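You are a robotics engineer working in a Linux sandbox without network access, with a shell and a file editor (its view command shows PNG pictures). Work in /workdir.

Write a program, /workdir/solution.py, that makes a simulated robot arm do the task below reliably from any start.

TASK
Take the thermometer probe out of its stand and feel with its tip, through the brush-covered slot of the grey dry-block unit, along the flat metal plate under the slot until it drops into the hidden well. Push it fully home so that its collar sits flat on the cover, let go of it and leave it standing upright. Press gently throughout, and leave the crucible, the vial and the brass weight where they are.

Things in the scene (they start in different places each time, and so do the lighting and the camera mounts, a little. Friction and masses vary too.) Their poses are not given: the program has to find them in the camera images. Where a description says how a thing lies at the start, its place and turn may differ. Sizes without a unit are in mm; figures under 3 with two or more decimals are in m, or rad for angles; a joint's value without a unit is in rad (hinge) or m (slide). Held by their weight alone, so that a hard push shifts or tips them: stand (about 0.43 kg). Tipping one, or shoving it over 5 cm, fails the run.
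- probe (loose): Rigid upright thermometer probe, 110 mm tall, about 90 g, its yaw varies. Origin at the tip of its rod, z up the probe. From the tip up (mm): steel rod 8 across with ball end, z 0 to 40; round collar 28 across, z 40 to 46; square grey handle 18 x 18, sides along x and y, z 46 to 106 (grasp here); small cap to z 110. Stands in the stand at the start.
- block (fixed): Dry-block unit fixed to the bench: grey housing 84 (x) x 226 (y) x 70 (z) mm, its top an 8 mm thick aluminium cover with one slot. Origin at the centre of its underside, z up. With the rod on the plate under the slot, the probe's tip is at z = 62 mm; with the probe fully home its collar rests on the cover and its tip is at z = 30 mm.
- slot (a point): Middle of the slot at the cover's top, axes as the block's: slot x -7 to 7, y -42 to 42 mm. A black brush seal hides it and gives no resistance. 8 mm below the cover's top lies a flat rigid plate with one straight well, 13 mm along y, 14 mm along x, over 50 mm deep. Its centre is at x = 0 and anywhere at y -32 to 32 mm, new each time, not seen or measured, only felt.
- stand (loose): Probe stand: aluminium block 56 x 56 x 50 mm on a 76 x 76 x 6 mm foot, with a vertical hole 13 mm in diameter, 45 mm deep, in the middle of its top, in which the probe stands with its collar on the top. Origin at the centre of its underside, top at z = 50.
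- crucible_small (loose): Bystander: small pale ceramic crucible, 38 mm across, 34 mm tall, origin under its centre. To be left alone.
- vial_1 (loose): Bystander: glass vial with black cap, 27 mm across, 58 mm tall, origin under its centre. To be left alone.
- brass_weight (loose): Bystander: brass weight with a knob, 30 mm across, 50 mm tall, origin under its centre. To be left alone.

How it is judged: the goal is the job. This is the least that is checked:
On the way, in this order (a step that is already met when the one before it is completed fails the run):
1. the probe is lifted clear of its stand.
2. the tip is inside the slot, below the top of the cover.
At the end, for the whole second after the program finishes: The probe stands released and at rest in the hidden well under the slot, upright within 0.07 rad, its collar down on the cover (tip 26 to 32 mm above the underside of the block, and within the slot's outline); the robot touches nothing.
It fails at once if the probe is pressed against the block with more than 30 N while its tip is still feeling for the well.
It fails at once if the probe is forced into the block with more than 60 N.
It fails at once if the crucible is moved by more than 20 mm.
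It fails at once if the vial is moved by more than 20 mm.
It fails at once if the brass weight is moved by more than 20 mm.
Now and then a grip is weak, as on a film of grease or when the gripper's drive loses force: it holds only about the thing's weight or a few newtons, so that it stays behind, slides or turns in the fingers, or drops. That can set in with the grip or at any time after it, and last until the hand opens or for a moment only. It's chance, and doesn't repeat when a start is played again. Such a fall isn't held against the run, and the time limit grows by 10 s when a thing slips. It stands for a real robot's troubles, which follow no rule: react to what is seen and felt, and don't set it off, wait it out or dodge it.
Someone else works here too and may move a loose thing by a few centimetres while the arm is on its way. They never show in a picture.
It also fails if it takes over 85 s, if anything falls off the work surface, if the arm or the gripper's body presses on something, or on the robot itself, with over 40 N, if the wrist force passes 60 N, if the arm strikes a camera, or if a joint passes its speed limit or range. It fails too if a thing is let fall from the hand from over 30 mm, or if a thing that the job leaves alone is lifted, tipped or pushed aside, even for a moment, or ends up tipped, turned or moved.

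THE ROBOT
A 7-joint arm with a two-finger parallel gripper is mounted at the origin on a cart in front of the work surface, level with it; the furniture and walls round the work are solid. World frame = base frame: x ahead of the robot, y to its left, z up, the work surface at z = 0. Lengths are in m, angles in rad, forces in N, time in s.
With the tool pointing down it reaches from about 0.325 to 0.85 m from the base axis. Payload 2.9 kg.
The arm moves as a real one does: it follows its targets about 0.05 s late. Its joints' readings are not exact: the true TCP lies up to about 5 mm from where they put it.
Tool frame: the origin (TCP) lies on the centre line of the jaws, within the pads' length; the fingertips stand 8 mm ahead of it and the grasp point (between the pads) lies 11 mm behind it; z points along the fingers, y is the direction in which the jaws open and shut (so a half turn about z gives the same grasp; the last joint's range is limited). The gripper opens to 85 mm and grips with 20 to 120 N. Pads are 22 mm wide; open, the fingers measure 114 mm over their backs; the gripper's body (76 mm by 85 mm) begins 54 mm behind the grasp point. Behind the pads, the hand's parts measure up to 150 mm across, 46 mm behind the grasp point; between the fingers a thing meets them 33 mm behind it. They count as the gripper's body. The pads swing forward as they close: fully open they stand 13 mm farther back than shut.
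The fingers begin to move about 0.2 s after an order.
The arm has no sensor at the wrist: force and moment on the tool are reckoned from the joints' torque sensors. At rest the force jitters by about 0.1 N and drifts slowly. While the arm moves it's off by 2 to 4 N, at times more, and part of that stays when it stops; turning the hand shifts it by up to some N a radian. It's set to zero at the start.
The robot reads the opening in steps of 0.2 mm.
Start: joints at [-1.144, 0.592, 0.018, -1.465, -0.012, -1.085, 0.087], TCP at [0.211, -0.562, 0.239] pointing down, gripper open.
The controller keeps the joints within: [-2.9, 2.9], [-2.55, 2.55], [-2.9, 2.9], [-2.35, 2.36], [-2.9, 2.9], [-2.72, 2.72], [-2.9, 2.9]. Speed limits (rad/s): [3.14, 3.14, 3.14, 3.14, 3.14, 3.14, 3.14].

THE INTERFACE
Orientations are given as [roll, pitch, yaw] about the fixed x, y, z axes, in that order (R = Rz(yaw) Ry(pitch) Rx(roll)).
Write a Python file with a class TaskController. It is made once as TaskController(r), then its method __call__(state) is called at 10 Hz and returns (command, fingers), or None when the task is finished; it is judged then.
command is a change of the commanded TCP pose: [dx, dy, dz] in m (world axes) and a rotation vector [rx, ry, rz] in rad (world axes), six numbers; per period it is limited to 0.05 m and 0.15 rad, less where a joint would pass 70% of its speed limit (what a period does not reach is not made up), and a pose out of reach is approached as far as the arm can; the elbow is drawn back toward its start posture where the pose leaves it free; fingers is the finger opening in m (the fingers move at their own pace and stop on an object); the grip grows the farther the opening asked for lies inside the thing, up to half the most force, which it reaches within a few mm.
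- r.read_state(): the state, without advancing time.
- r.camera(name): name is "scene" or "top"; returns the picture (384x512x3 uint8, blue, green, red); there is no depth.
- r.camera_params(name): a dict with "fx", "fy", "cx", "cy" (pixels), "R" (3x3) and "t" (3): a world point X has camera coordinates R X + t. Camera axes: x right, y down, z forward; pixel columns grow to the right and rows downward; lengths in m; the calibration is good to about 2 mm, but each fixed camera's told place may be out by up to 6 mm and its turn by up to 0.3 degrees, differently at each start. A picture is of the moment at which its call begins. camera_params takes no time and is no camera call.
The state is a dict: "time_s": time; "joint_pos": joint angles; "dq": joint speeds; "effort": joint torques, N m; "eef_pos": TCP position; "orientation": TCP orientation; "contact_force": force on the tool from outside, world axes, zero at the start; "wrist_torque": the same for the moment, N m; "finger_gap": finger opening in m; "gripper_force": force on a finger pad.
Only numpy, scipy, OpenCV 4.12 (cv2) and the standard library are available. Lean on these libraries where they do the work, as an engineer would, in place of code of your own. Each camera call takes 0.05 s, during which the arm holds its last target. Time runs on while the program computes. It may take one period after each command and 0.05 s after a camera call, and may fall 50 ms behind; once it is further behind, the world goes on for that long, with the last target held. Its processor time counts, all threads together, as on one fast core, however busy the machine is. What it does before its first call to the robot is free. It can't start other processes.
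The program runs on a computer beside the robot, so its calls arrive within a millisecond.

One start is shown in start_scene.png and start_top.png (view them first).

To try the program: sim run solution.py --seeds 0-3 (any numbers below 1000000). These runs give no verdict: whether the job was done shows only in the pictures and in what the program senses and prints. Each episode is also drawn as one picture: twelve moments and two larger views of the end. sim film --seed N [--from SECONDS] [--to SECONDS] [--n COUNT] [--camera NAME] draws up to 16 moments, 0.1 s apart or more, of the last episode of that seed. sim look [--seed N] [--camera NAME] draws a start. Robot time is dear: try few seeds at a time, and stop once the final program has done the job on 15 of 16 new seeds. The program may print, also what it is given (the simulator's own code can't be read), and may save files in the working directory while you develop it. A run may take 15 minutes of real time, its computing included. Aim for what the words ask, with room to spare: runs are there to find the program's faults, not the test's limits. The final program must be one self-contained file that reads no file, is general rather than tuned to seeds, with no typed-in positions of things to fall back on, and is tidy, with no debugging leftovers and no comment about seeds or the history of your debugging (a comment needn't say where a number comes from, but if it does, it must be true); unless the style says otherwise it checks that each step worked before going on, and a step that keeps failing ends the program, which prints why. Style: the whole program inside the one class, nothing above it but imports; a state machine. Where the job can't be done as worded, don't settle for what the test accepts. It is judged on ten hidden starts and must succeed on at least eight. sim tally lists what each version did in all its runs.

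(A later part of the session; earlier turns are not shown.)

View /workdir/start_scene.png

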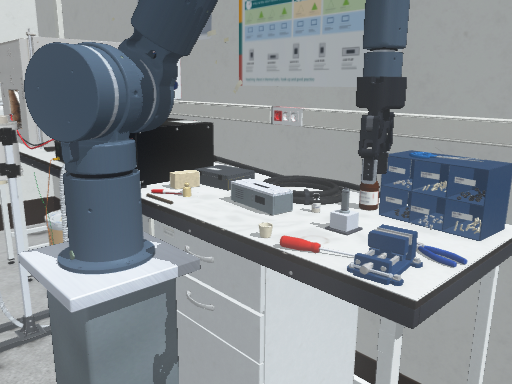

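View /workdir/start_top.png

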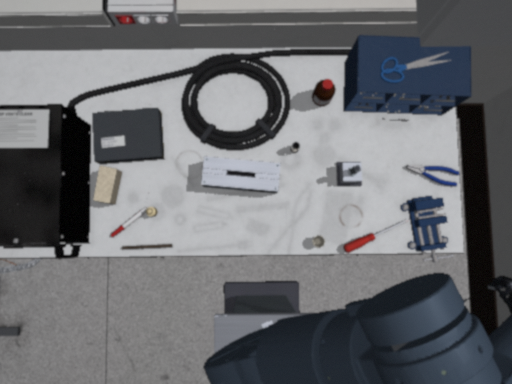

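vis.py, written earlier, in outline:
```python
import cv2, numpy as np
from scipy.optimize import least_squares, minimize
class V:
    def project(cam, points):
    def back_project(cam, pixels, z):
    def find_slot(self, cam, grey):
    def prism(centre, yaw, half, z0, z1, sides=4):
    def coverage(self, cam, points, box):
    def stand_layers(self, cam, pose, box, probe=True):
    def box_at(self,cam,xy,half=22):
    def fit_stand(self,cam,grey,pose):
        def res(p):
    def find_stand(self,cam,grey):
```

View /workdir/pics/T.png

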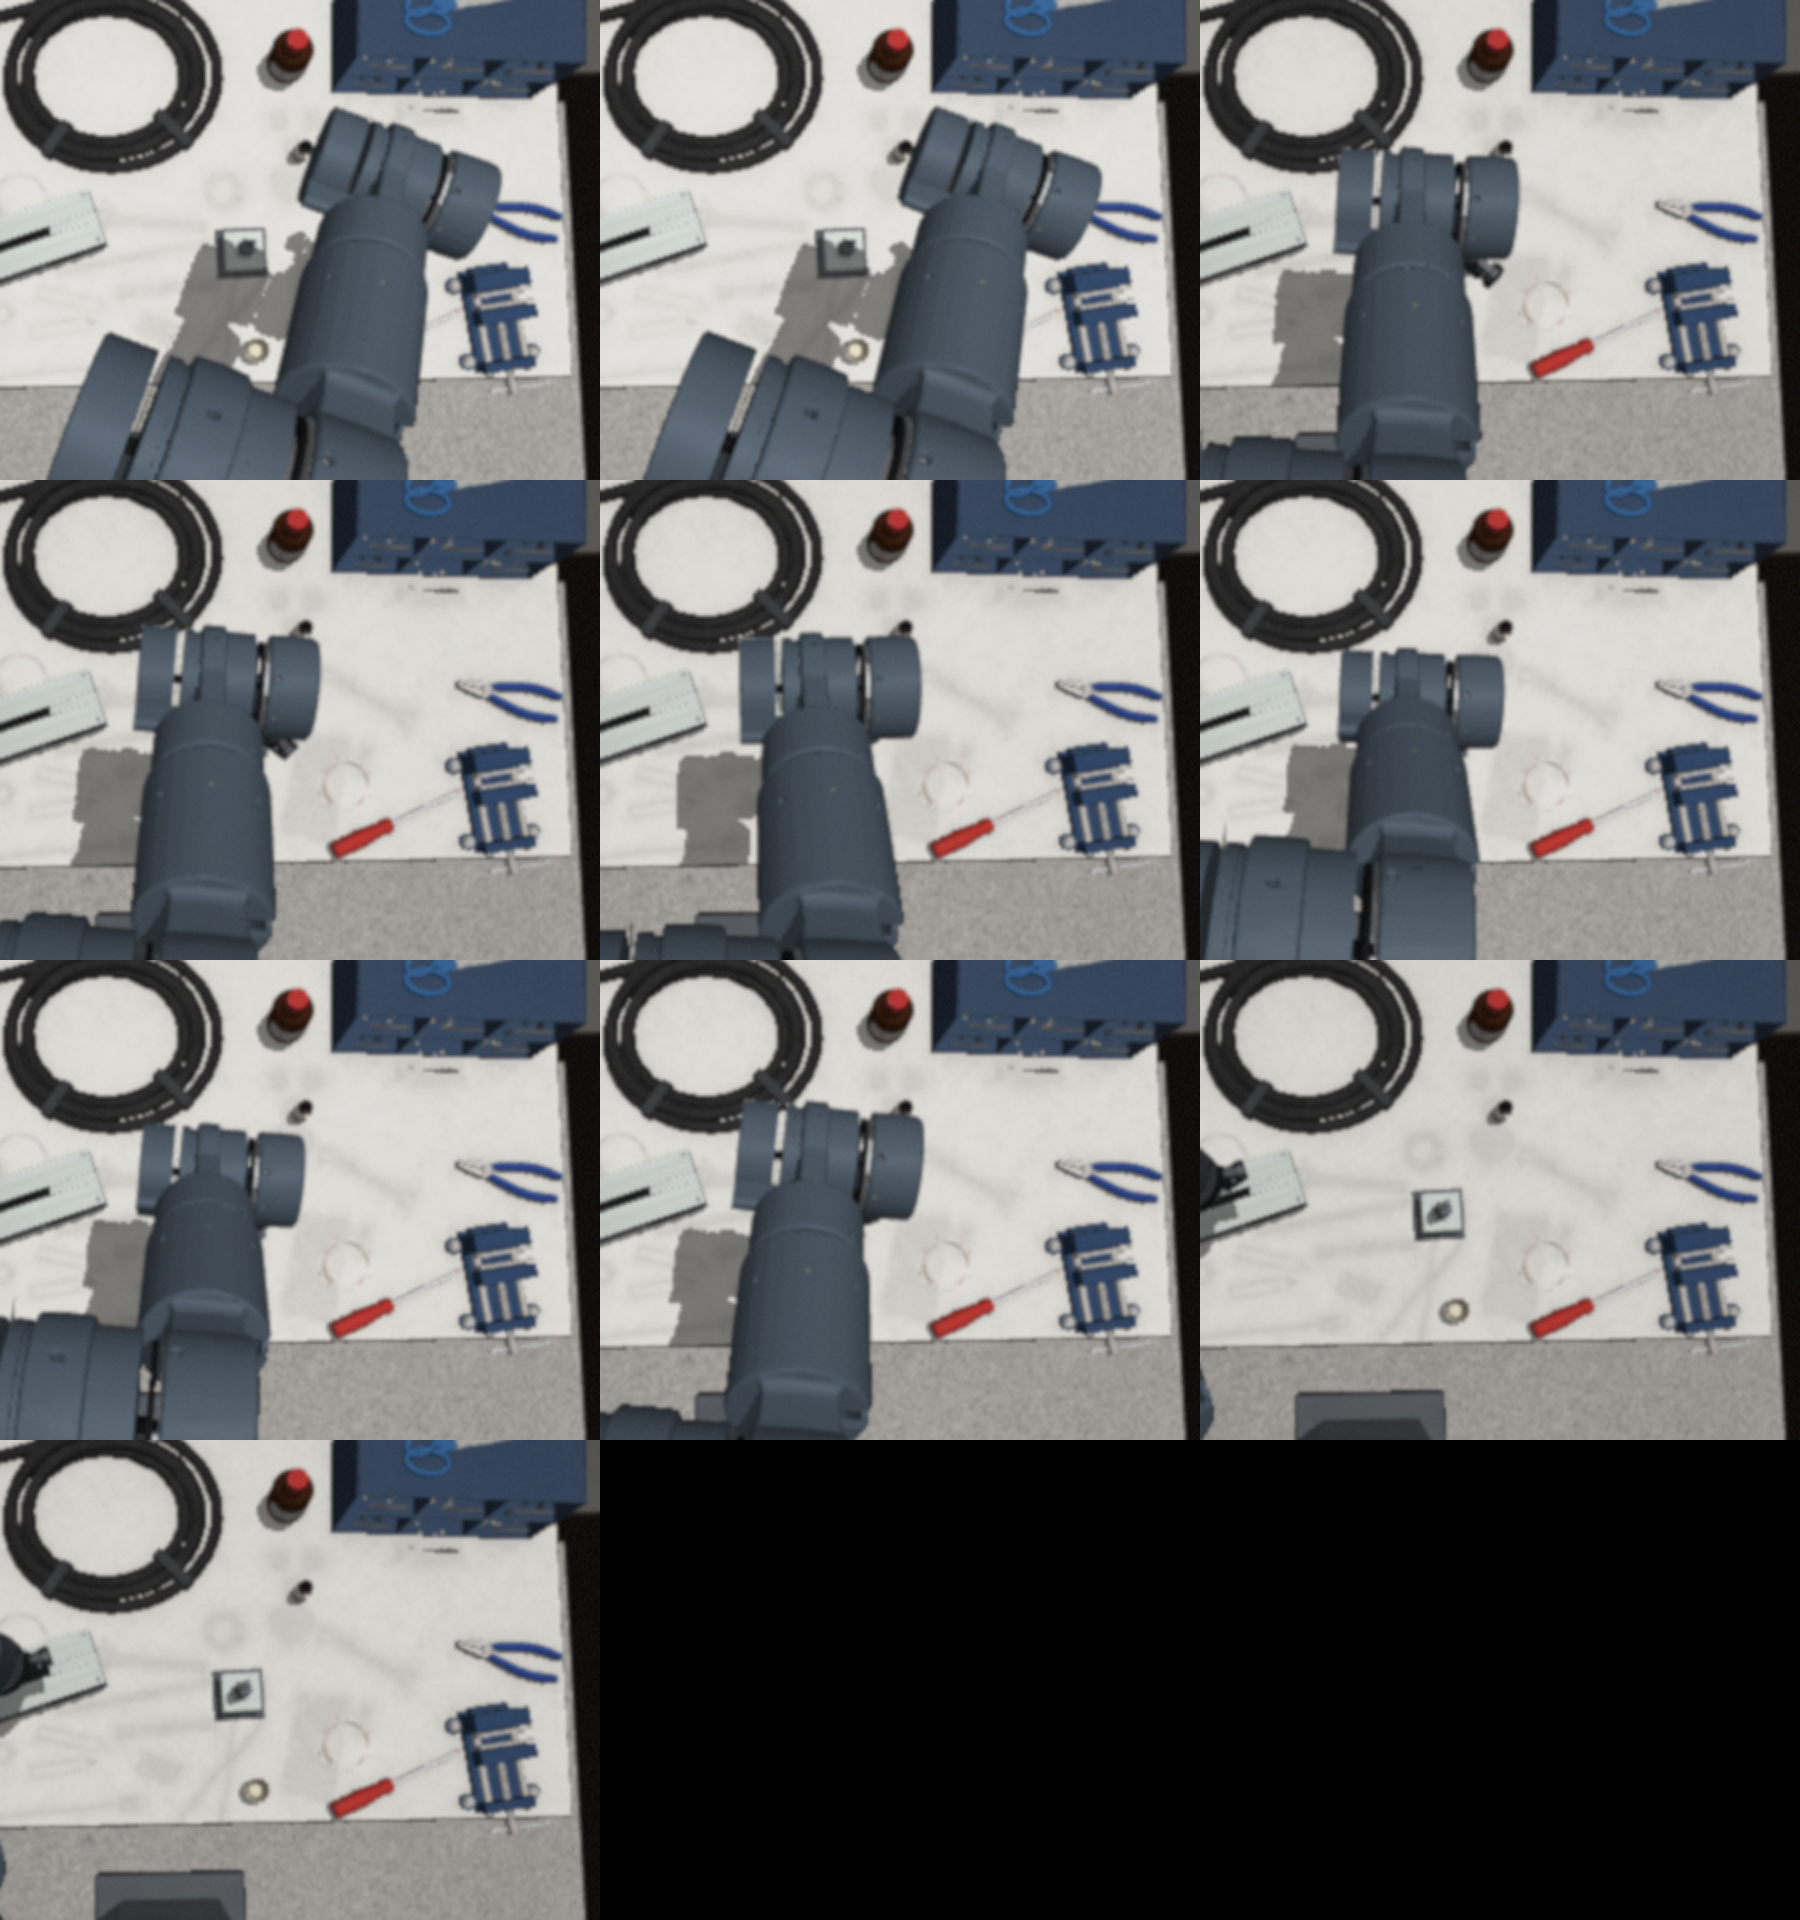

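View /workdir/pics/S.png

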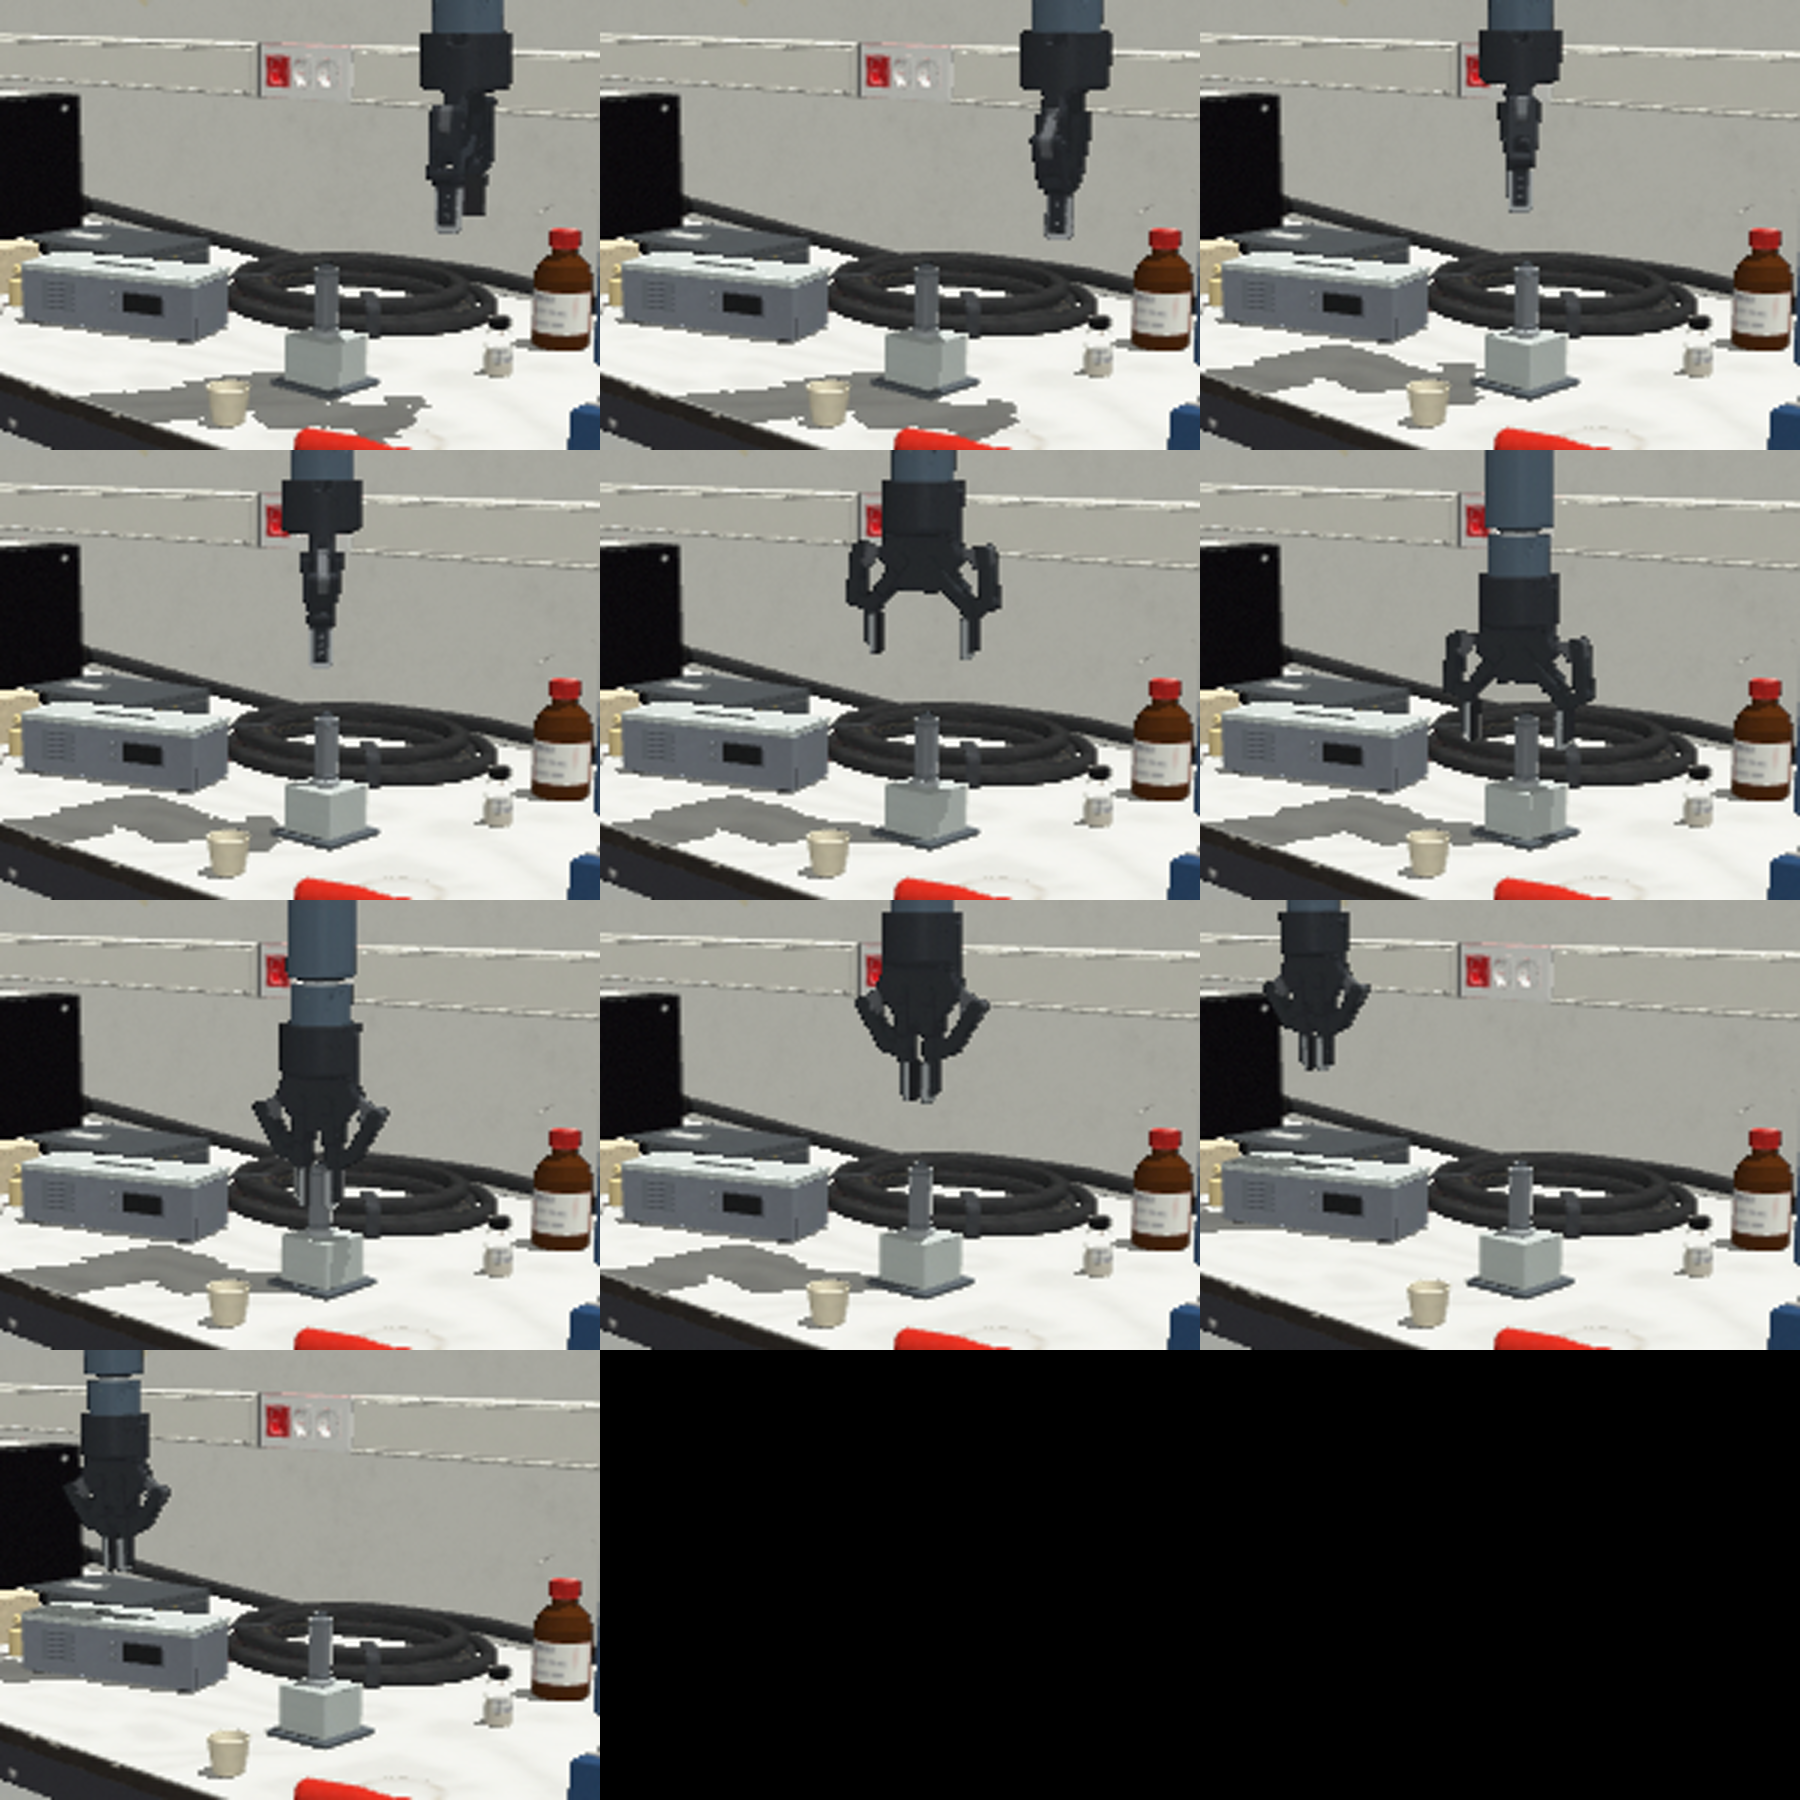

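```bash
cd /workdir; cp e/x.pkl e/exp1.pkl; cat > t2.py <<'E'
from vis import *
import pickle,glob,time
np.set_printoptions(precision=2,suppress=True,linewidth=200)
v=V()
def axis_offset(cam,img,xy,bands):
    eye=-cam['R'].T@cam['t'];d=xy-eye[:2];side=np.array([d[1],-d[0]])/np.linalg.norm(d)
    s=np.arange(-160,161)*.0005;shifts=np.arange(-40,41);score=np.zeros(len(shifts));st=[]
    for z0,z1,r0,r1 in bands:
        z=np.arange(z0,z1,.003)
        P=np.zeros((len(z),len(s),3));P[...,:2]=xy+s[:,None]*side;P[...,2]=z[:,None]
        uv=v.project(cam,P).astype(np.float32)
        strip=cv2.remap(img.astype(np.float32),uv,None,cv2.INTER_LINEAR);st.append(strip[::-1])
        e=np.linalg.norm(cv2.Sobel(cv2.GaussianBlur(strip,(0,0),2),-1,1,0,ksize=1),axis=2)
        r=np.arange(int(r0/.0005),int(r1/.0005))
        c=160+shifts[:,None]
        score+=np.sqrt(e[:,c-r]*e[:,c+r]).sum(0).max(1)
    return shifts[score.argmax()]*.5,score.max()/np.median(score),np.vstack(st[::-1])
L=[]
for f in sorted(glob.glob('d/*.pkl')):
    d=pickle.load(open(f,'rb'));im,cam=d['top'];g=cv2.cvtColor(im,cv2.COLOR_BGR2GRAY).astype(np.float32)
    p,q=v.fit_stand(cam,g,v.find_stand(cam,g)[0][1]);im,cam=d['scene']
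    a=axis_offset(cam,im,p[:2],[(.015,.045,.026,.042)]);b=axis_offset(cam,im,p[:2],[(.06,.11,.008,.014)]);c=axis_offset(cam,im,p[:2],[(.015,.045,.026,.042),(.06,.11,.008,.014)])
    st=d['st'];h=[axis_offset(cam,im,st['eef_pos'][:2],[(st['eef_pos'][2]+z0,st['eef_pos'][2]+z1,.025,.048)])[0] for z0,z1 in((.07,.11),(.125,.165),(.18,.21),(.22,.28))]
    print(a[:2],b[:2],c[:2],h)
log,pics,cams,info=pickle.load(open('e/exp1.pkl','rb'))
for k in pics:
    _,im,st=pics[k];p=st['eef_pos']
    print(k,[axis_offset(cams[1],im,p[:2],[(p[2]+z0,p[2]+z1,.025,.048)])[0] for z0,z1 in((.07,.11),(.125,.165),(.18,.21),(.22,.28))],axis_offset(cams[1],im,info[2][:2],[(.06,.11,.008,.014)])[:2])
    L.append(cv2.resize(axis_offset(cams[1],im,p[:2],[(p[2]-.03,p[2]+.3,.025,.048)])[2][:110],None,fx=1,fy=6))
cv2.imwrite('pics/S.png',np.hstack(L[4:10]))
cv2.imwrite('pics/T.png',cv2.resize(pics['carry'][0],None,fx=2,fy=2))
E
python3 t2.py
```

View /workdir/pics/S.png

View /workdir/pics/T.png

```text
(np.float64(11.0), np.float64(14.24022387392494)) (np.float64(11.5), np.float64(3.9235668477301533)) (np.float64(11.0), np.float64(6.16514011206629)) [np.float64(0.5), np.float64(2.5), np.float64(3.0), np.float64(3.0)]
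(np.float64(2.0), np.float64(11.448838972644749)) (np.float64(4.5), np.float64(8.059268569465623)) (np.float64(2.5), np.float64(8.360941695340145)) [np.float64(2.0), np.float64(5.0), np.float64(5.5), np.float64(5.5)]
(np.float64(-7.5), np.float64(9.74982181003456)) (np.float64(-7.0), np.float64(3.7471867109393284)) (np.float64(-7.5), np.float64(6.167893394454211)) [np.float64(-5.5), np.float64(-4.0), np.float64(-4.0), np.float64(-4.0)]
(np.float64(-7.5), np.float64(5.316811526207316)) (np.float64(-7.0), np.float64(3.964198016711503)) (np.float64(-7.0), np.float64(4.806412770367096)) [np.float64(-6.0), np.float64(-3.5), np.float64(-3.0), np.float64(-3.0)]
(np.float64(1.0), np.float64(8.533338842597777)) (np.float64(2.5), np.float64(4.917268897118202)) (np.float64(1.0), np.float64(6.050345929038297)) [np.float64(-3.0), np.float64(-1.0), np.float64(-1.0), np.float64(-1.0)]
(np.float64(2.0), np.float64(5.005984651891477)) (np.float64(2.0), np.float64(15.850614152649467)) (np.float64(2.0), np.float64(8.358270337708483)) [np.float64(-4.5), np.float64(-3.0), np.float64(-2.5), np.float64(-2.5)]
(np.float64(-4.5), np.float64(9.741763699742757)) (np.float64(-4.0), np.float64(2.7437688803315945)) (np.float64(-4.5), np.float64(5.312894934875124)) [np.float64(-4.0), np.float64(-2.0), np.float64(-1.5), np.float64(-2.0)]
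(np.float64(-1.0), np.float64(5.5134898834119435)) (np.float64(-0.5), np.float64(6.637752952359176)) (np.float64(-1.0), np.float64(6.402555489844573)) [np.float64(-2.5), np.float64(-0.5), np.float64(0.0), np.float64(0.0)]
(np.float64(1.5), np.float64(8.31144006157978)) (np.float64(1.5), np.float64(9.108492983334987)) (np.float64(1.5), np.float64(10.06489953891518)) [np.float64(-1.5), np.float64(0.0), np.float64(0.0), np.float64(-0.5)]
(np.float64(-5.5), np.float64(13.863655894479969)) (np.float64(-5.5), np.float64(10.308163942483167)) (np.float64(-5.5), np.float64(13.728692539497365)) [np.float64(-4.0), np.float64(-2.0), np.float64(-2.0), np.float64(-2.0)]
(np.float64(4.0), np.float64(11.055858305621065)) (np.float64(-16.5), np.float64(3.937850197142644)) (np.float64(4.0), np.float64(4.781705602326033)) [np.float64(-2.5), np.float64(-0.5), np.float64(0.0), np.float64(0.0)]
(np.float64(5.5), np.float64(7.962653429495064)) (np.float64(5.5), np.float64(6.731500467074196)) (np.float64(5.5), np.float64(6.499516172284465)) [np.float64(-3.0), np.float64(-1.0), np.float64(-1.0), np.float64(-1.0)]
(np.float64(1.0), np.float64(2.7509960913186142)) (np.float64(1.0), np.float64(5.8586750869480415)) (np.float64(1.0), np.float64(3.91192910282733)) [np.float64(-3.5), np.float64(-2.0), np.float64(-1.5), np.float64(-1.5)]
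(np.float64(-1.5), np.float64(9.329157053019616)) (np.float64(-1.0), np.float64(7.960601540257605)) (np.float64(-1.5), np.float64(6.786515788475519)) [np.float64(-4.5), np.float64(-2.5), np.float64(-2.5), np.float64(-2.5)]
start [np.float64(0.5), np.float64(2.5), np.float64(3.0), np.float64(3.0)] (np.float64(11.5), np.float64(3.9235668477301533))
o0 [np.float64(2.0), np.float64(3.5), np.float64(3.5), np.float64(4.0)] (np.float64(11.5), np.float64(3.9846644277482133))
c0 [np.float64(4.0), np.float64(4.5), np.float64(5.0), np.float64(4.5)] (np.float64(11.5), np.float64(4.009864886949705))
o1 [np.float64(20.0), np.float64(5.0), np.float64(5.0), np.float64(4.0)] (np.float64(11.5), np.float64(3.957674306293626))
c1 [np.float64(19.5), np.float64(4.5), np.float64(4.5), np.float64(5.0)] (np.float64(11.5), np.float64(3.839540889726465))
above [np.float64(-1.5), np.float64(4.0), np.float64(4.5), np.float64(3.5)] (np.float64(11.5), np.float64(3.6507957346840096))
down [np.float64(3.5), np.float64(5.5), np.float64(5.0), np.float64(4.0)] (np.float64(11.5), np.float64(3.9709745451982186))
grip [np.float64(5.0), np.float64(3.5), np.float64(5.5), np.float64(5.0)] (np.float64(6.0), np.float64(2.5001823525673403))
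lift [np.float64(-6.5), np.float64(5.0), np.float64(4.5), np.float64(5.0)] (np.float64(6.0), np.float64(5.917836814360177))
carry [np.float64(5.5), np.float64(6.0), np.float64(5.5), np.float64(12.5)] (np.float64(6.0), np.float64(5.884872741620607))
low [np.float64(-4.5), np.float64(5.0), np.float64(6.5), np.float64(5.0)] (np.float64(6.0), np.float64(5.900045770877375))
touch [np.float64(5.0), np.float64(5.0), np.float64(4.0), np.float64(4.5)] (np.float64(6.0), np.float64(5.897802659777721))
[ WARN:0@2.821] global loadsave.cpp:1063 imwrite_ Unsupported depth image for selected encoder is fallbacked to CV_8U.
```

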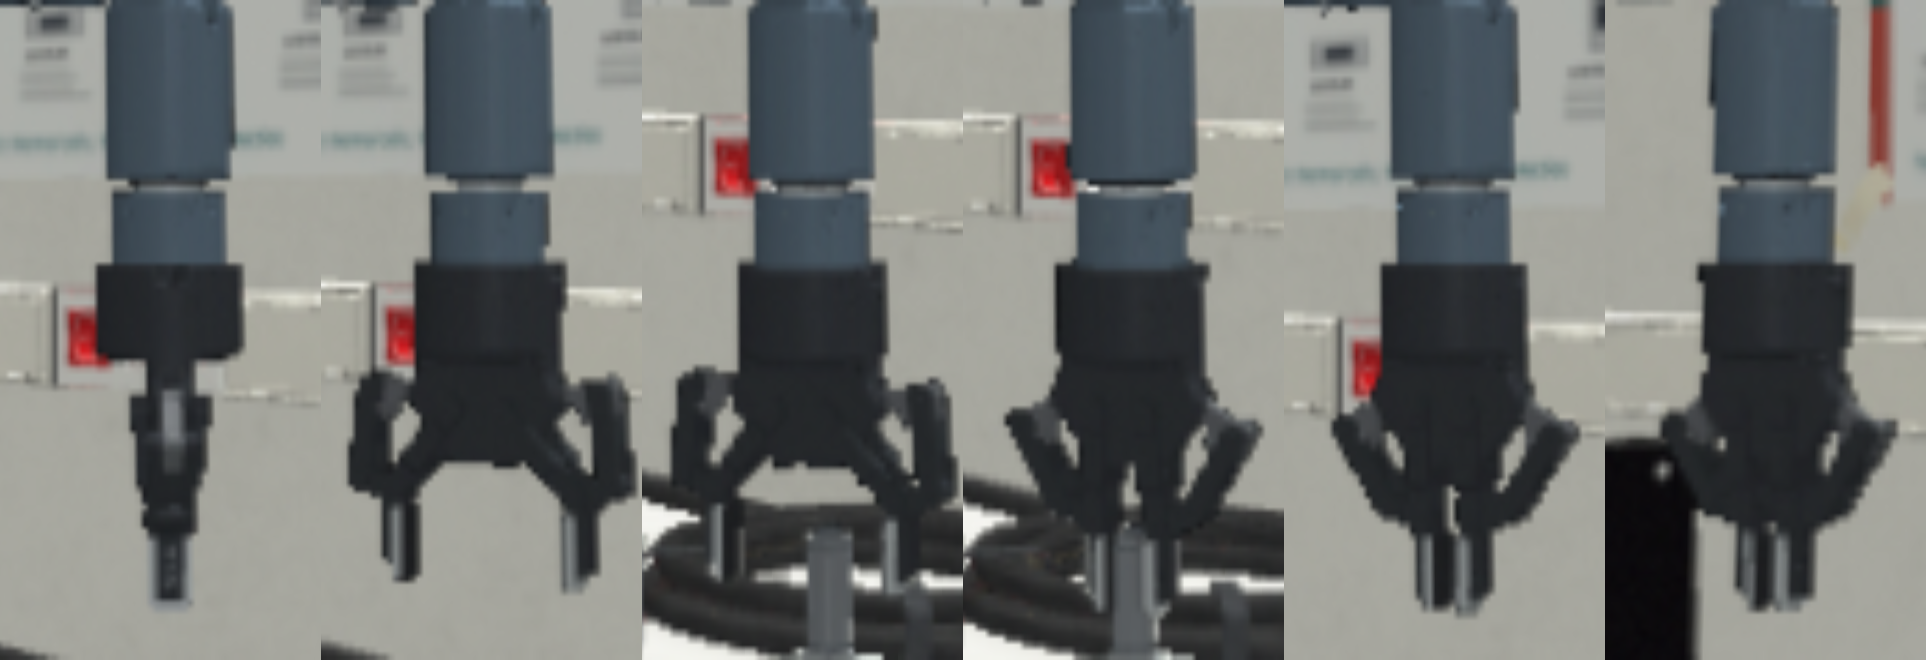

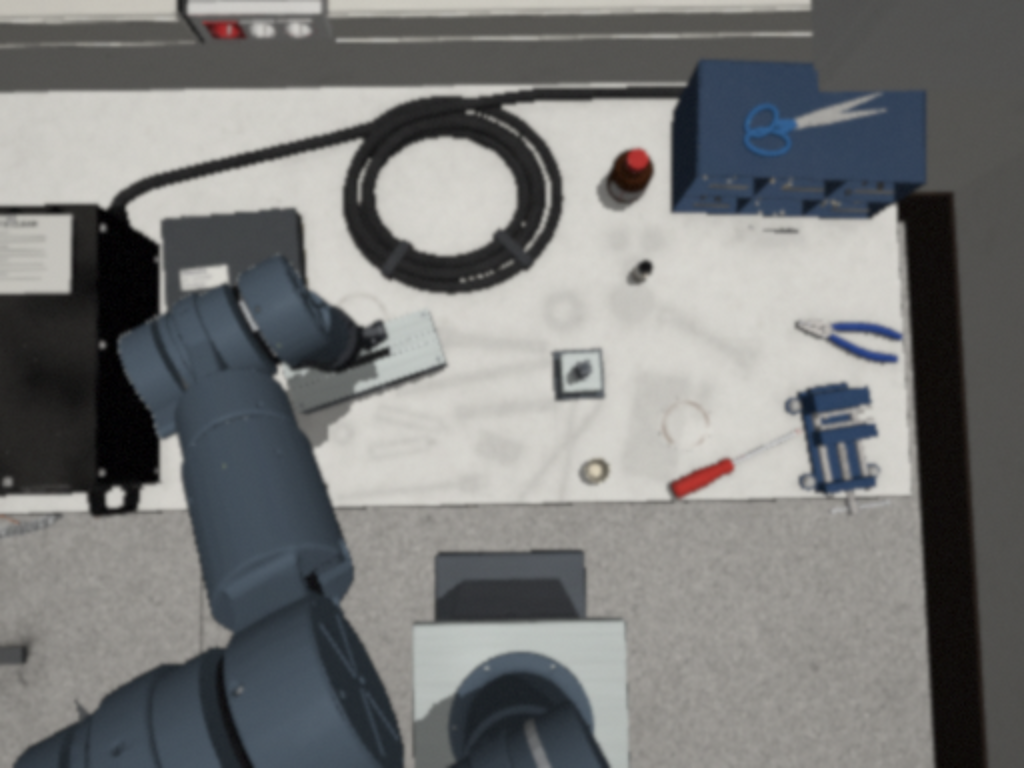

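```bash
cd /workdir; cat > solution.py <<'E'
import cv2
import numpy as np
from scipy.optimize import least_squares
from scipy.spatial.transform import Rotation


class TaskController:
    """Moves the thermometer probe from its stand into the hidden well of the dry block."""

    PERIOD = 0.1
    COVER_Z = 0.070
    PLATE_Z = 0.062
    HOME_Z = 0.030
    STAND_TIP_Z = 0.010
    GRASP_Z = 0.083
    HOVER_Z = 0.160
    CARRY_TIP_Z = 0.110
    OPEN = 0.085
    GRIP = 0.008
    TOUCH_N = 5.0
    MAX_VISITS = 5

    def __init__(self, r):
        self.r = r
        self.cams = {name: r.camera_params(name) for name in ("top", "scene")}
        self.states = {
            "survey": self.survey, "approach": self.approach, "grasp": self.grasp,
            "withdraw": self.withdraw, "carry": self.carry, "enter": self.enter,
            "feel": self.feel, "seat": self.seat, "release": self.release,
        }
        self.visits = dict.fromkeys(self.states, 0)
        self.name = None
        self.steps = None
        self.fingers = self.OPEN
        self.forces = []
        self.zero = np.zeros(3)

    def __call__(self, state):
        self.state = state
        self.pos = np.array(state["eef_pos"])
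        self.rot = Rotation.from_euler("xyz", state["orientation"])
        self.forces = self.forces[-4:] + [np.array(state["contact_force"])]
        if self.name is None:
            self.goal, self.goal_rot = self.pos.copy(), self.rot
            self.park = (self.pos.copy(), self.rot)
            self.switch("survey")
        while self.steps is not None:
            try:
                command = np.r_[next(self.steps), 0, 0, 0][:6]
            except StopIteration as finished:
                self.switch(finished.value)
                continue
            self.goal = self.goal + command[:3]
            self.goal_rot = Rotation.from_rotvec(command[3:]) * self.goal_rot
            return command, self.fingers
        return None

    def switch(self, name):
        self.name, self.steps = name, None
        if name in self.states:
            self.visits[name] += 1
            if self.visits[name] <= self.MAX_VISITS:
                self.steps = self.states[name]()
            else:
                name = f"giving up: '{name}' keeps failing"
        self.say(name)

    def say(self, text):
        print(f"{self.state['time_s']:5.1f} s  {text}")

    # ---------------------------------------------------------------- states

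    def survey(self):
        self.fingers = self.OPEN
        yield from self.move(*self.park)
        top, self.scene = self.grey("top"), self.r.camera("scene")
        slot, stand = self.find_slot(top), self.find_stand(top)
        if slot is None or stand is None:
            self.say("slot not seen" if slot is None else "probe not seen in its stand")
            return "survey"
        self.slot, yaw = slot
        self.across = np.array([np.cos(yaw), np.sin(yaw), 0.0])
        self.along = np.array([-np.sin(yaw), np.cos(yaw), 0.0])
        self.down = Rotation.from_euler("xyz", [np.pi, 0.0, yaw])
        self.stand = stand
        return "approach"

    def approach(self):
        yield from self.move(self.at(self.stand, self.HOVER_Z), self.down)
        yield from self.settle()
        image = self.r.camera("scene")
        if self.stand_moved(image):
            return "survey"
        z = self.pos[2]
        hand = self.axis_offset(image, self.pos, [(z + 0.125, z + 0.21, 0.025, 0.042)])
        probe = self.axis_offset(self.scene, self.stand,
                                 [(0.015, 0.045, 0.026, 0.042), (0.06, 0.11, 0.008, 0.014)])
        self.correction = probe - hand
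        self.say(f"stand {self.stand} slot {self.slot} corr {self.correction*1e3}")
        return "grasp"

    def grasp(self):
        target = self.stand + self.correction
        yield from self.move(self.at(target, 0.135))
        self.tare()
        clear = yield from self.move(self.at(target, self.GRASP_Z), speed=0.06, limit=8.0)
        yield from self.settle()
        if not clear or self.stand_moved(self.r.camera("scene")):
            yield from self.move(self.at(self.goal, self.HOVER_Z))
            return "survey"
        self.fingers = 0.034
        yield from self.wait(0.5)
        for self.fingers in np.linspace(0.030, self.GRIP, 6):
            yield from self.wait(0.1)
        yield from self.wait(0.5)
        self.tip = np.array([0.0, 0.0, self.STAND_TIP_Z - self.pos[2]])
        self.tip += self.across * (self.across @ (self.stand - self.pos))
        self.tip += self.along * (self.along @ -self.correction)
        return "withdraw"

    def withdraw(self):
        yield from self.move(self.at(self.goal, self.CARRY_TIP_Z - self.tip[2]), speed=0.15)
        if not self.holding():
            return "survey"
        return "carry"

    def carry(self):
        self.spot = self.slot - 0.028 * self.along
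        yield from self.move(self.at(self.spot, self.CARRY_TIP_Z) - self.tip)
        if not self.holding():
            return "dropped"
        return "enter"

    def enter(self):
        yield from self.move(self.at(self.spot, self.COVER_Z + 0.006) - self.tip, speed=0.06)
        yield from self.settle()
        self.tare()
        while self.force()[2] < self.TOUCH_N and self.tip_z() > self.PLATE_Z - 0.012:
            yield [0, 0, -0.0007]
        yield from self.wait(0.5)
        self.say(f"touch {self.tip_z()}")
        return "feel"

    def feel(self):
        level = self.tip_z()
        for _ in range(75):
            if self.tip_z() < min(level, self.PLATE_Z) - 0.004:
                return "seat"
            push = np.clip(0.0001 * (self.force()[2] - 6.0), -0.0006, 0.002)
            yield 0.001 * self.along + [0, 0, push]
        return "not found"

    def seat(self):
        while self.force()[2] < 8 and self.tip_z() > self.HOME_Z - 0.012:
            f = self.force()
            side = 0.0002 * (f - np.clip(f, -3, 3))
            yield [side[0], side[1], -0.001]
        yield from self.wait(0.5)
        self.say(f"seat {self.tip_z()}")
        return "release"

    def release(self):
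        self.fingers = 0.06
        yield from self.wait(0.7)
        yield from self.move(self.goal + [0, 0, 0.09], speed=0.15)
        return "done"

    # ---------------------------------------------------------------- motion and touch

    @staticmethod
    def at(point, z):
        return np.array([point[0], point[1], z])

    def tip_z(self):
        return self.pos[2] + self.tip[2]

    def holding(self):
        return 0.015 < self.state["finger_gap"] < 0.027

    def tare(self):
        self.zero = np.mean(self.forces, axis=0)

    def force(self):
        return self.forces[-1] - self.zero

    def wait(self, seconds):
        for _ in range(round(seconds / self.PERIOD)):
            yield np.zeros(3)

    def settle(self):
        for tick in range(8):
            if tick >= 2 and np.linalg.norm(self.goal - self.pos) < 0.0015:
                return
            yield np.zeros(3)

    def move(self, position, rotation=None, speed=0.35, limit=np.inf):
        shift = position - self.goal
        turn = np.zeros(3) if rotation is None else (rotation * self.goal_rot.inv()).as_rotvec()
        distance = np.linalg.norm(shift)
        seconds = max(1.5 * distance / speed, 1.5 * np.linalg.norm(turn) / 0.9, np.sqrt(6 * distance / 0.8))
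        u = np.linspace(0, 1, int(np.ceil(seconds / self.PERIOD - 1e-3)) + 1)
        for share in np.diff(3 * u**2 - 2 * u**3):
            if self.force()[2] > limit:
                return False
            yield np.r_[shift, turn] * share
        return True

    # ---------------------------------------------------------------- vision

    def grey(self, name):
        return cv2.cvtColor(self.r.camera(name), cv2.COLOR_BGR2GRAY).astype(np.float32)

    def eye(self, name):
        return -self.cams[name]["R"].T @ self.cams[name]["t"]

    def project(self, name, points):
        cam = self.cams[name]
        p = np.asarray(points) @ cam["R"].T + cam["t"]
        return p[..., :2] / p[..., 2:] * [cam["fx"], cam["fy"]] + [cam["cx"], cam["cy"]]

    def back_project(self, name, pixels, z):
        cam, eye = self.cams[name], self.eye(name)
        xy = (np.asarray(pixels, float) - [cam["cx"], cam["cy"]]) / [cam["fx"], cam["fy"]]
        rays = np.concatenate([xy, np.ones_like(xy[..., :1])], -1) @ cam["R"]
        return eye + rays * (z - eye[2]) / rays[..., 2:]

    def sample(self, name, image, points):
        """The image's values at a grid of world points."""
        pixels = self.project(name, points).astype(np.float32)
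        return cv2.remap(image.astype(np.float32), pixels, None, cv2.INTER_LINEAR)

    def find_slot(self, top):
        """Centre and yaw of the dark bar of the slot's size that lies in an even, bright cover."""
        dark = cv2.morphologyEx(top, cv2.MORPH_BLACKHAT, np.ones((11, 11), np.uint8))
        dark /= top + dark + 1
        _, labels, stats, _ = cv2.connectedComponentsWithStats((dark > 0.35).astype(np.uint8))
        area = stats[:, cv2.CC_STAT_AREA]
        best, best_cost = None, 2.5
        for label in np.flatnonzero((area > 80) & (area < 320)):
            rows, cols = np.nonzero(cv2.dilate((labels == label).astype(np.uint8), None))
            weight = np.minimum(dark[rows, cols] / np.percentile(dark[rows, cols], 80), 1)
            points = self.back_project("top", np.c_[cols, rows], self.COVER_Z)
            centre = np.average(points, 0, weight)
            spread, axes = np.linalg.eigh(np.cov(points[:, :2].T, aweights=weight))
            width, length = np.sqrt(12 * spread)
            along = np.r_[axes[:, 1] * np.sign(axes[1, 1]), 0]
            across = np.cross(along, [0, 0, 1])
            cover = self.sample("top", top, [[centre + a * across + b * along
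                                              for a in (-0.028, -0.018, 0.018, 0.028)]
                                             for b in np.linspace(-0.09, 0.09, 9)])
            cost = (abs(length - 0.084) / 0.01 + abs(width - 0.015) / 0.005
                    + 10 * cover.std() / (cover.mean() + 1))
            if cost < best_cost and 0.3 < np.hypot(*centre[:2]) < 0.85:
                best, best_cost = (centre, np.arctan2(across[1], across[0])), cost
        return best

    @staticmethod
    def prism(pose, half_width, z0, z1, sides=4):
        angles = pose[2] + (np.arange(sides) + 0.5) * 2 * np.pi / sides
        ring = pose[:2] + half_width / np.cos(np.pi / sides) * np.c_[np.cos(angles), np.sin(angles)]
        return np.vstack([np.c_[ring, np.full(sides, z)] for z in (z0, z1)])

    def stand_layers(self, pose, corner, size):
        """Shares of bench, foot, sides, top and handle in each pixel of a patch of the top view."""
        solids = [self.prism(pose, 0.038, 0.0, 0.006), self.prism(pose, 0.028, 0.006, 0.05),
                  self.prism(pose, 0.028, 0.05, 0.05), self.prism(pose, 0.0105, 0.056, 0.116, 8)]
        grid = np.mgrid[:size, :size].T
        layers = [np.ones((size, size))]
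        for solid in solids:
            hull = cv2.convexHull((self.project("top", solid) - corner).astype(np.float32))[:, 0]
            edges = np.roll(hull, -1, 0) - hull
            normals = edges[:, ::-1] * [-1, 1] / np.linalg.norm(edges, axis=1, keepdims=True)
            depth = (grid @ normals.T - (normals * hull).sum(1)).min(-1)
            cover = np.clip(0.5 + depth / 2, 0, 1)
            layers = [layer * (1 - cover) for layer in layers] + [cover]
        return np.stack(layers, -1)

    def patch(self, top, point, half):
        corner = np.round(self.project("top", self.at(point, 0.02))).astype(int) - half
        u, v = corner
        size = 2 * half + 1
        patch = top[max(v, 0):v + size, max(u, 0):u + size]
        return (patch if patch.shape == (size, size) else None), corner

    def find_stand(self, top):
        """Place of the stand: a search with rendered templates, then a sub-pixel fit."""
        half, margin = 18, 22
        start, best = None, 0.62
        for x in np.arange(0.36, 0.8, 0.12):
            for y in np.arange(-0.48, 0.49, 0.12):
                area, corner = self.patch(top, (x, y), half + margin)
                if area is None:
                    continue
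                for yaw in np.arange(-3, 3) * np.pi / 12:
                    layers = self.stand_layers(np.array([x, y, yaw]), corner + margin, 2 * half + 1)
                    template = (layers @ [1, 0.35, 0.4, 1, 0.4]).astype(np.float32)
                    _, score, _, where = cv2.minMaxLoc(cv2.matchTemplate(area, template, cv2.TM_CCOEFF_NORMED))
                    if score > best:
                        pixel = self.project("top", [x, y, 0.02]) + where - margin
                        start, best = self.at(self.back_project("top", pixel, 0.02), yaw), score
        if start is None:
            return None
        patch, corner = self.patch(top, start, 21)

        def residual(pose):
            layers = self.stand_layers(pose, corner, len(patch)).reshape(patch.size, -1)
            shades = np.linalg.lstsq(layers, patch.ravel(), rcond=None)[0]
            return (layers @ shades - patch.ravel()) / patch.std()

        def jacobian(pose):
            return np.stack([(residual(pose + d) - residual(pose - d)) / (2 * d.sum())
                             for d in np.diag([4e-4, 4e-4, 0.01])], 1)

        fit = least_squares(residual, start, jacobian, x_scale=[0.002, 0.002, 0.05], loss="soft_l1",
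                            f_scale=0.2, max_nfev=15, xtol=1e-3, ftol=1e-3)
        return self.at(fit.x, 0.0)

    def sideways(self, point):
        """The level direction that runs from left to right in the scene view at a point."""
        side = np.cross(point - self.eye("scene"), [0, 0, 1])
        return side / np.linalg.norm(side)

    def axis_offset(self, scene, point, bands):
        """How far to the side of a point the scene view shows the axis of an upright, symmetric thing.

        Each band is (lowest z, highest z, least half width, greatest half width)."""
        step, reach = 0.0005, 160
        side = self.sideways(point)
        line = self.at(point, 0) + np.arange(-reach, reach + 1)[:, None] * step * side
        shifts = np.arange(-40, 41)
        centres = reach + shifts[:, None]
        score = np.zeros(len(shifts))
        for z0, z1, r0, r1 in bands:
            strip = self.sample("scene", scene, [line + [0, 0, z] for z in np.arange(z0, z1, 0.003)])
            edges = np.linalg.norm(cv2.Sobel(cv2.GaussianBlur(strip, (0, 0), 2), -1, 1, 0, ksize=1), axis=2)
            radii = np.arange(round(r0 / step), round(r1 / step))
            score += np.sqrt(edges[:, centres - radii] * edges[:, centres + radii]).sum(0).max(1)
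        return shifts[score.argmax()] * step * side

    def stand_moved(self, scene):
        """Whether the stand's edges have shifted in the scene view since the survey."""
        def edges(image):
            grey = cv2.GaussianBlur(cv2.cvtColor(image, cv2.COLOR_BGR2GRAY).astype(np.float32), (0, 0), 0.8)
            return np.sqrt(cv2.magnitude(cv2.Sobel(grey, -1, 1, 0), cv2.Sobel(grey, -1, 0, 1)))

        outline = self.project("scene", self.prism(self.stand, 0.04, 0.0, 0.045, 8))
        u, v, w, h = cv2.boundingRect(outline.astype(np.float32))
        margin = 25
        match = cv2.matchTemplate(edges(scene)[v - margin:v + h + margin, u - margin:u + w + margin],
                                  edges(self.scene)[v:v + h, u:u + w], cv2.TM_CCOEFF_NORMED)
        _, score, _, where = cv2.minMaxLoc(match)
        self.say(f"match {score:.2f} {where}")
        return where != (margin, margin) or score < 0.4
E
cat > wrap.txt <<'E'

import pickle, time, os
_Base=TaskController
class TaskController(_Base):
    def __init__(s,r):
        s.log=[];s.pics=[];s.id='%d'%(time.time_ns()//1000%10**10+np.random.default_rng().integers(999))
        class R:
            def camera(_,n):
                im=r.camera(n);s.pics.append((n,s.name,s.state,im));return im
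            def __getattr__(_,k): return getattr(r,k)
        s.rr=r
        super().__init__(R());print('LOG',s.id)
    def __call__(s,st):
        g=getattr(s,'goal',st['eef_pos']).copy()
        try: o=super().__call__(st)
        except Exception:
            s.dump();raise
        s.log.append((s.name,g,st,s.zero.copy(),getattr(s,'tip',np.zeros(3)).copy(),s.fingers))
        if o is None:
            for n in('top','scene'): s.r.camera(n)
            s.dump()
        elif len(s.log)%20==0: pickle.dump((s.log,[],s.cams,{}),open('/workdir/e/%s.pkl'%s.id,'wb'))
        return o
    def dump(s): pickle.dump((s.log,s.pics,s.cams,{k:v for k,v in vars(s).items() if isinstance(v,np.ndarray)}),open('/workdir/e/%s.pkl'%s.id,'wb'))
E
cat > dev.sh <<'E'
cat solution.py wrap.txt $2 > dev.py; sim run dev.py --seeds $1
E
cat > plot.py <<'E'
import pickle,sys,numpy as np,cv2
np.set_printoptions(precision=1,suppress=True,linewidth=200,floatmode='fixed')
log,pics,cams,v=pickle.load(open('e/%s.pkl'%sys.argv[1],'rb'));t0,t1=map(float,sys.argv[2:4])
B=np.array([v['across'],v['along'],[0,0,1]]) if v else np.eye(3);o=v['slot']*[1,1,0] if v else 0
for n,g,s,z,tip,f in log:
    if t0<=s['time_s']<=t1: print('%5.2f %-8s'%(s['time_s'],n),B@(s['eef_pos']+tip-o)*1e3,B@(g-s['eef_pos'])*1e3,'F',B@(s['contact_force']-z),'%.1f %.0f'%(s['finger_gap']*1e3,s['gripper_force']))
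E
bash dev.sh 2-3
```

```text
seed 2: ran (23.27 s, 0.17 s of it while the program computed)
  peaks (forces smoothed over 0.04 s; joint_speed as a share of its limit): {'wrist_N': 22.69, 'joint_speed': 0.18}
  printed:
    LOG 2580389059
      0.0 s  survey
      0.0 s  approach
      2.9 s  match 0.99 (25, 25)
      2.9 s  stand [ 0.57105621 -0.15501077  0.        ] slot [0.53933751 0.16154153 0.07      ] corr [-3.10024487  3.92281572  0.        ]
      2.9 s  grasp
      5.4 s  match 0.97 (25, 25)
      7.1 s  withdraw
      8.2 s  carry
      9.7 s  enter
     13.5 s  touch 0.06142892209727127
     13.5 s  feel
     16.9 s  seat
     20.3 s  seat 0.029822831495277702
     20.3 s  release
     21.9 s  done
seed 3: ran (41.83 s, 0.83 s of it while the program computed)
  peaks (forces smoothed over 0.04 s; joint_speed as a share of its limit): {'wrist_N': 1.58, 'joint_speed': 0.16}
  printed:
    LOG 2580394177
      0.0 s  survey
      0.0 s  approach
      2.9 s  match 0.73 (25, 25)
      2.9 s  stand [ 0.54326381 -0.24248004  0.        ] slot [0.52665952 0.03379755 0.07      ] corr [-2.91376352  4.06324798  0.        ]
      2.9 s  grasp
      5.3 s  match 0.68 (25, 24)
      6.2 s  survey
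      8.4 s  approach
     11.2 s  match 0.74 (25, 25)
     11.2 s  stand [ 0.54326569 -0.24245827  0.        ] slot [0.52664837 0.03383111 0.07      ] corr [-2.91425048  4.06289915  0.        ]
     11.2 s  grasp
     13.9 s  match 0.69 (25, 24)
     14.7 s  survey
     16.9 s  approach
     19.8 s  match 0.74 (25, 25)
     19.8 s  stand [ 0.54325796 -0.24246229  0.        ] slot [0.52665178 0.03382968 0.07      ] corr [-2.91423291  4.06291172  0.        ]
     19.8 s  grasp
     22.4 s  match 0.69 (25, 24)
     23.3 s  survey
     25.5 s  approach
     28.4 s  match 0.74 (25, 25)
     28.4 s  stand [ 0.54326239 -0.2424744   0.        ] slot [0.52665602 0.0338201  0.07      ] corr [-2.91419854  4.06293639  0.        ]
     28.4 s  grasp
     31.0 s  match 0.69 (25, 24)
     31.9 s  survey
     34.1 s  approach
     36.9 s  match 0.74 (25, 25)
     36.9 s  stand [ 0.54325512 -0.24247756  0.        ] slot [0.5266523  0.03381359 0.07      ] corr [-2.91421636  4.06292362  0.        ]
     36.9 s  grasp
     39.6 s  match 0.69 (25, 24)
     40.4 s  giving up: 'survey' keeps failing
seed 2 drawn, picture: /workdir/pics/film_17_2.png
seed 3 drawn, picture: /workdir/pics/film_17_3.png
2 run
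```

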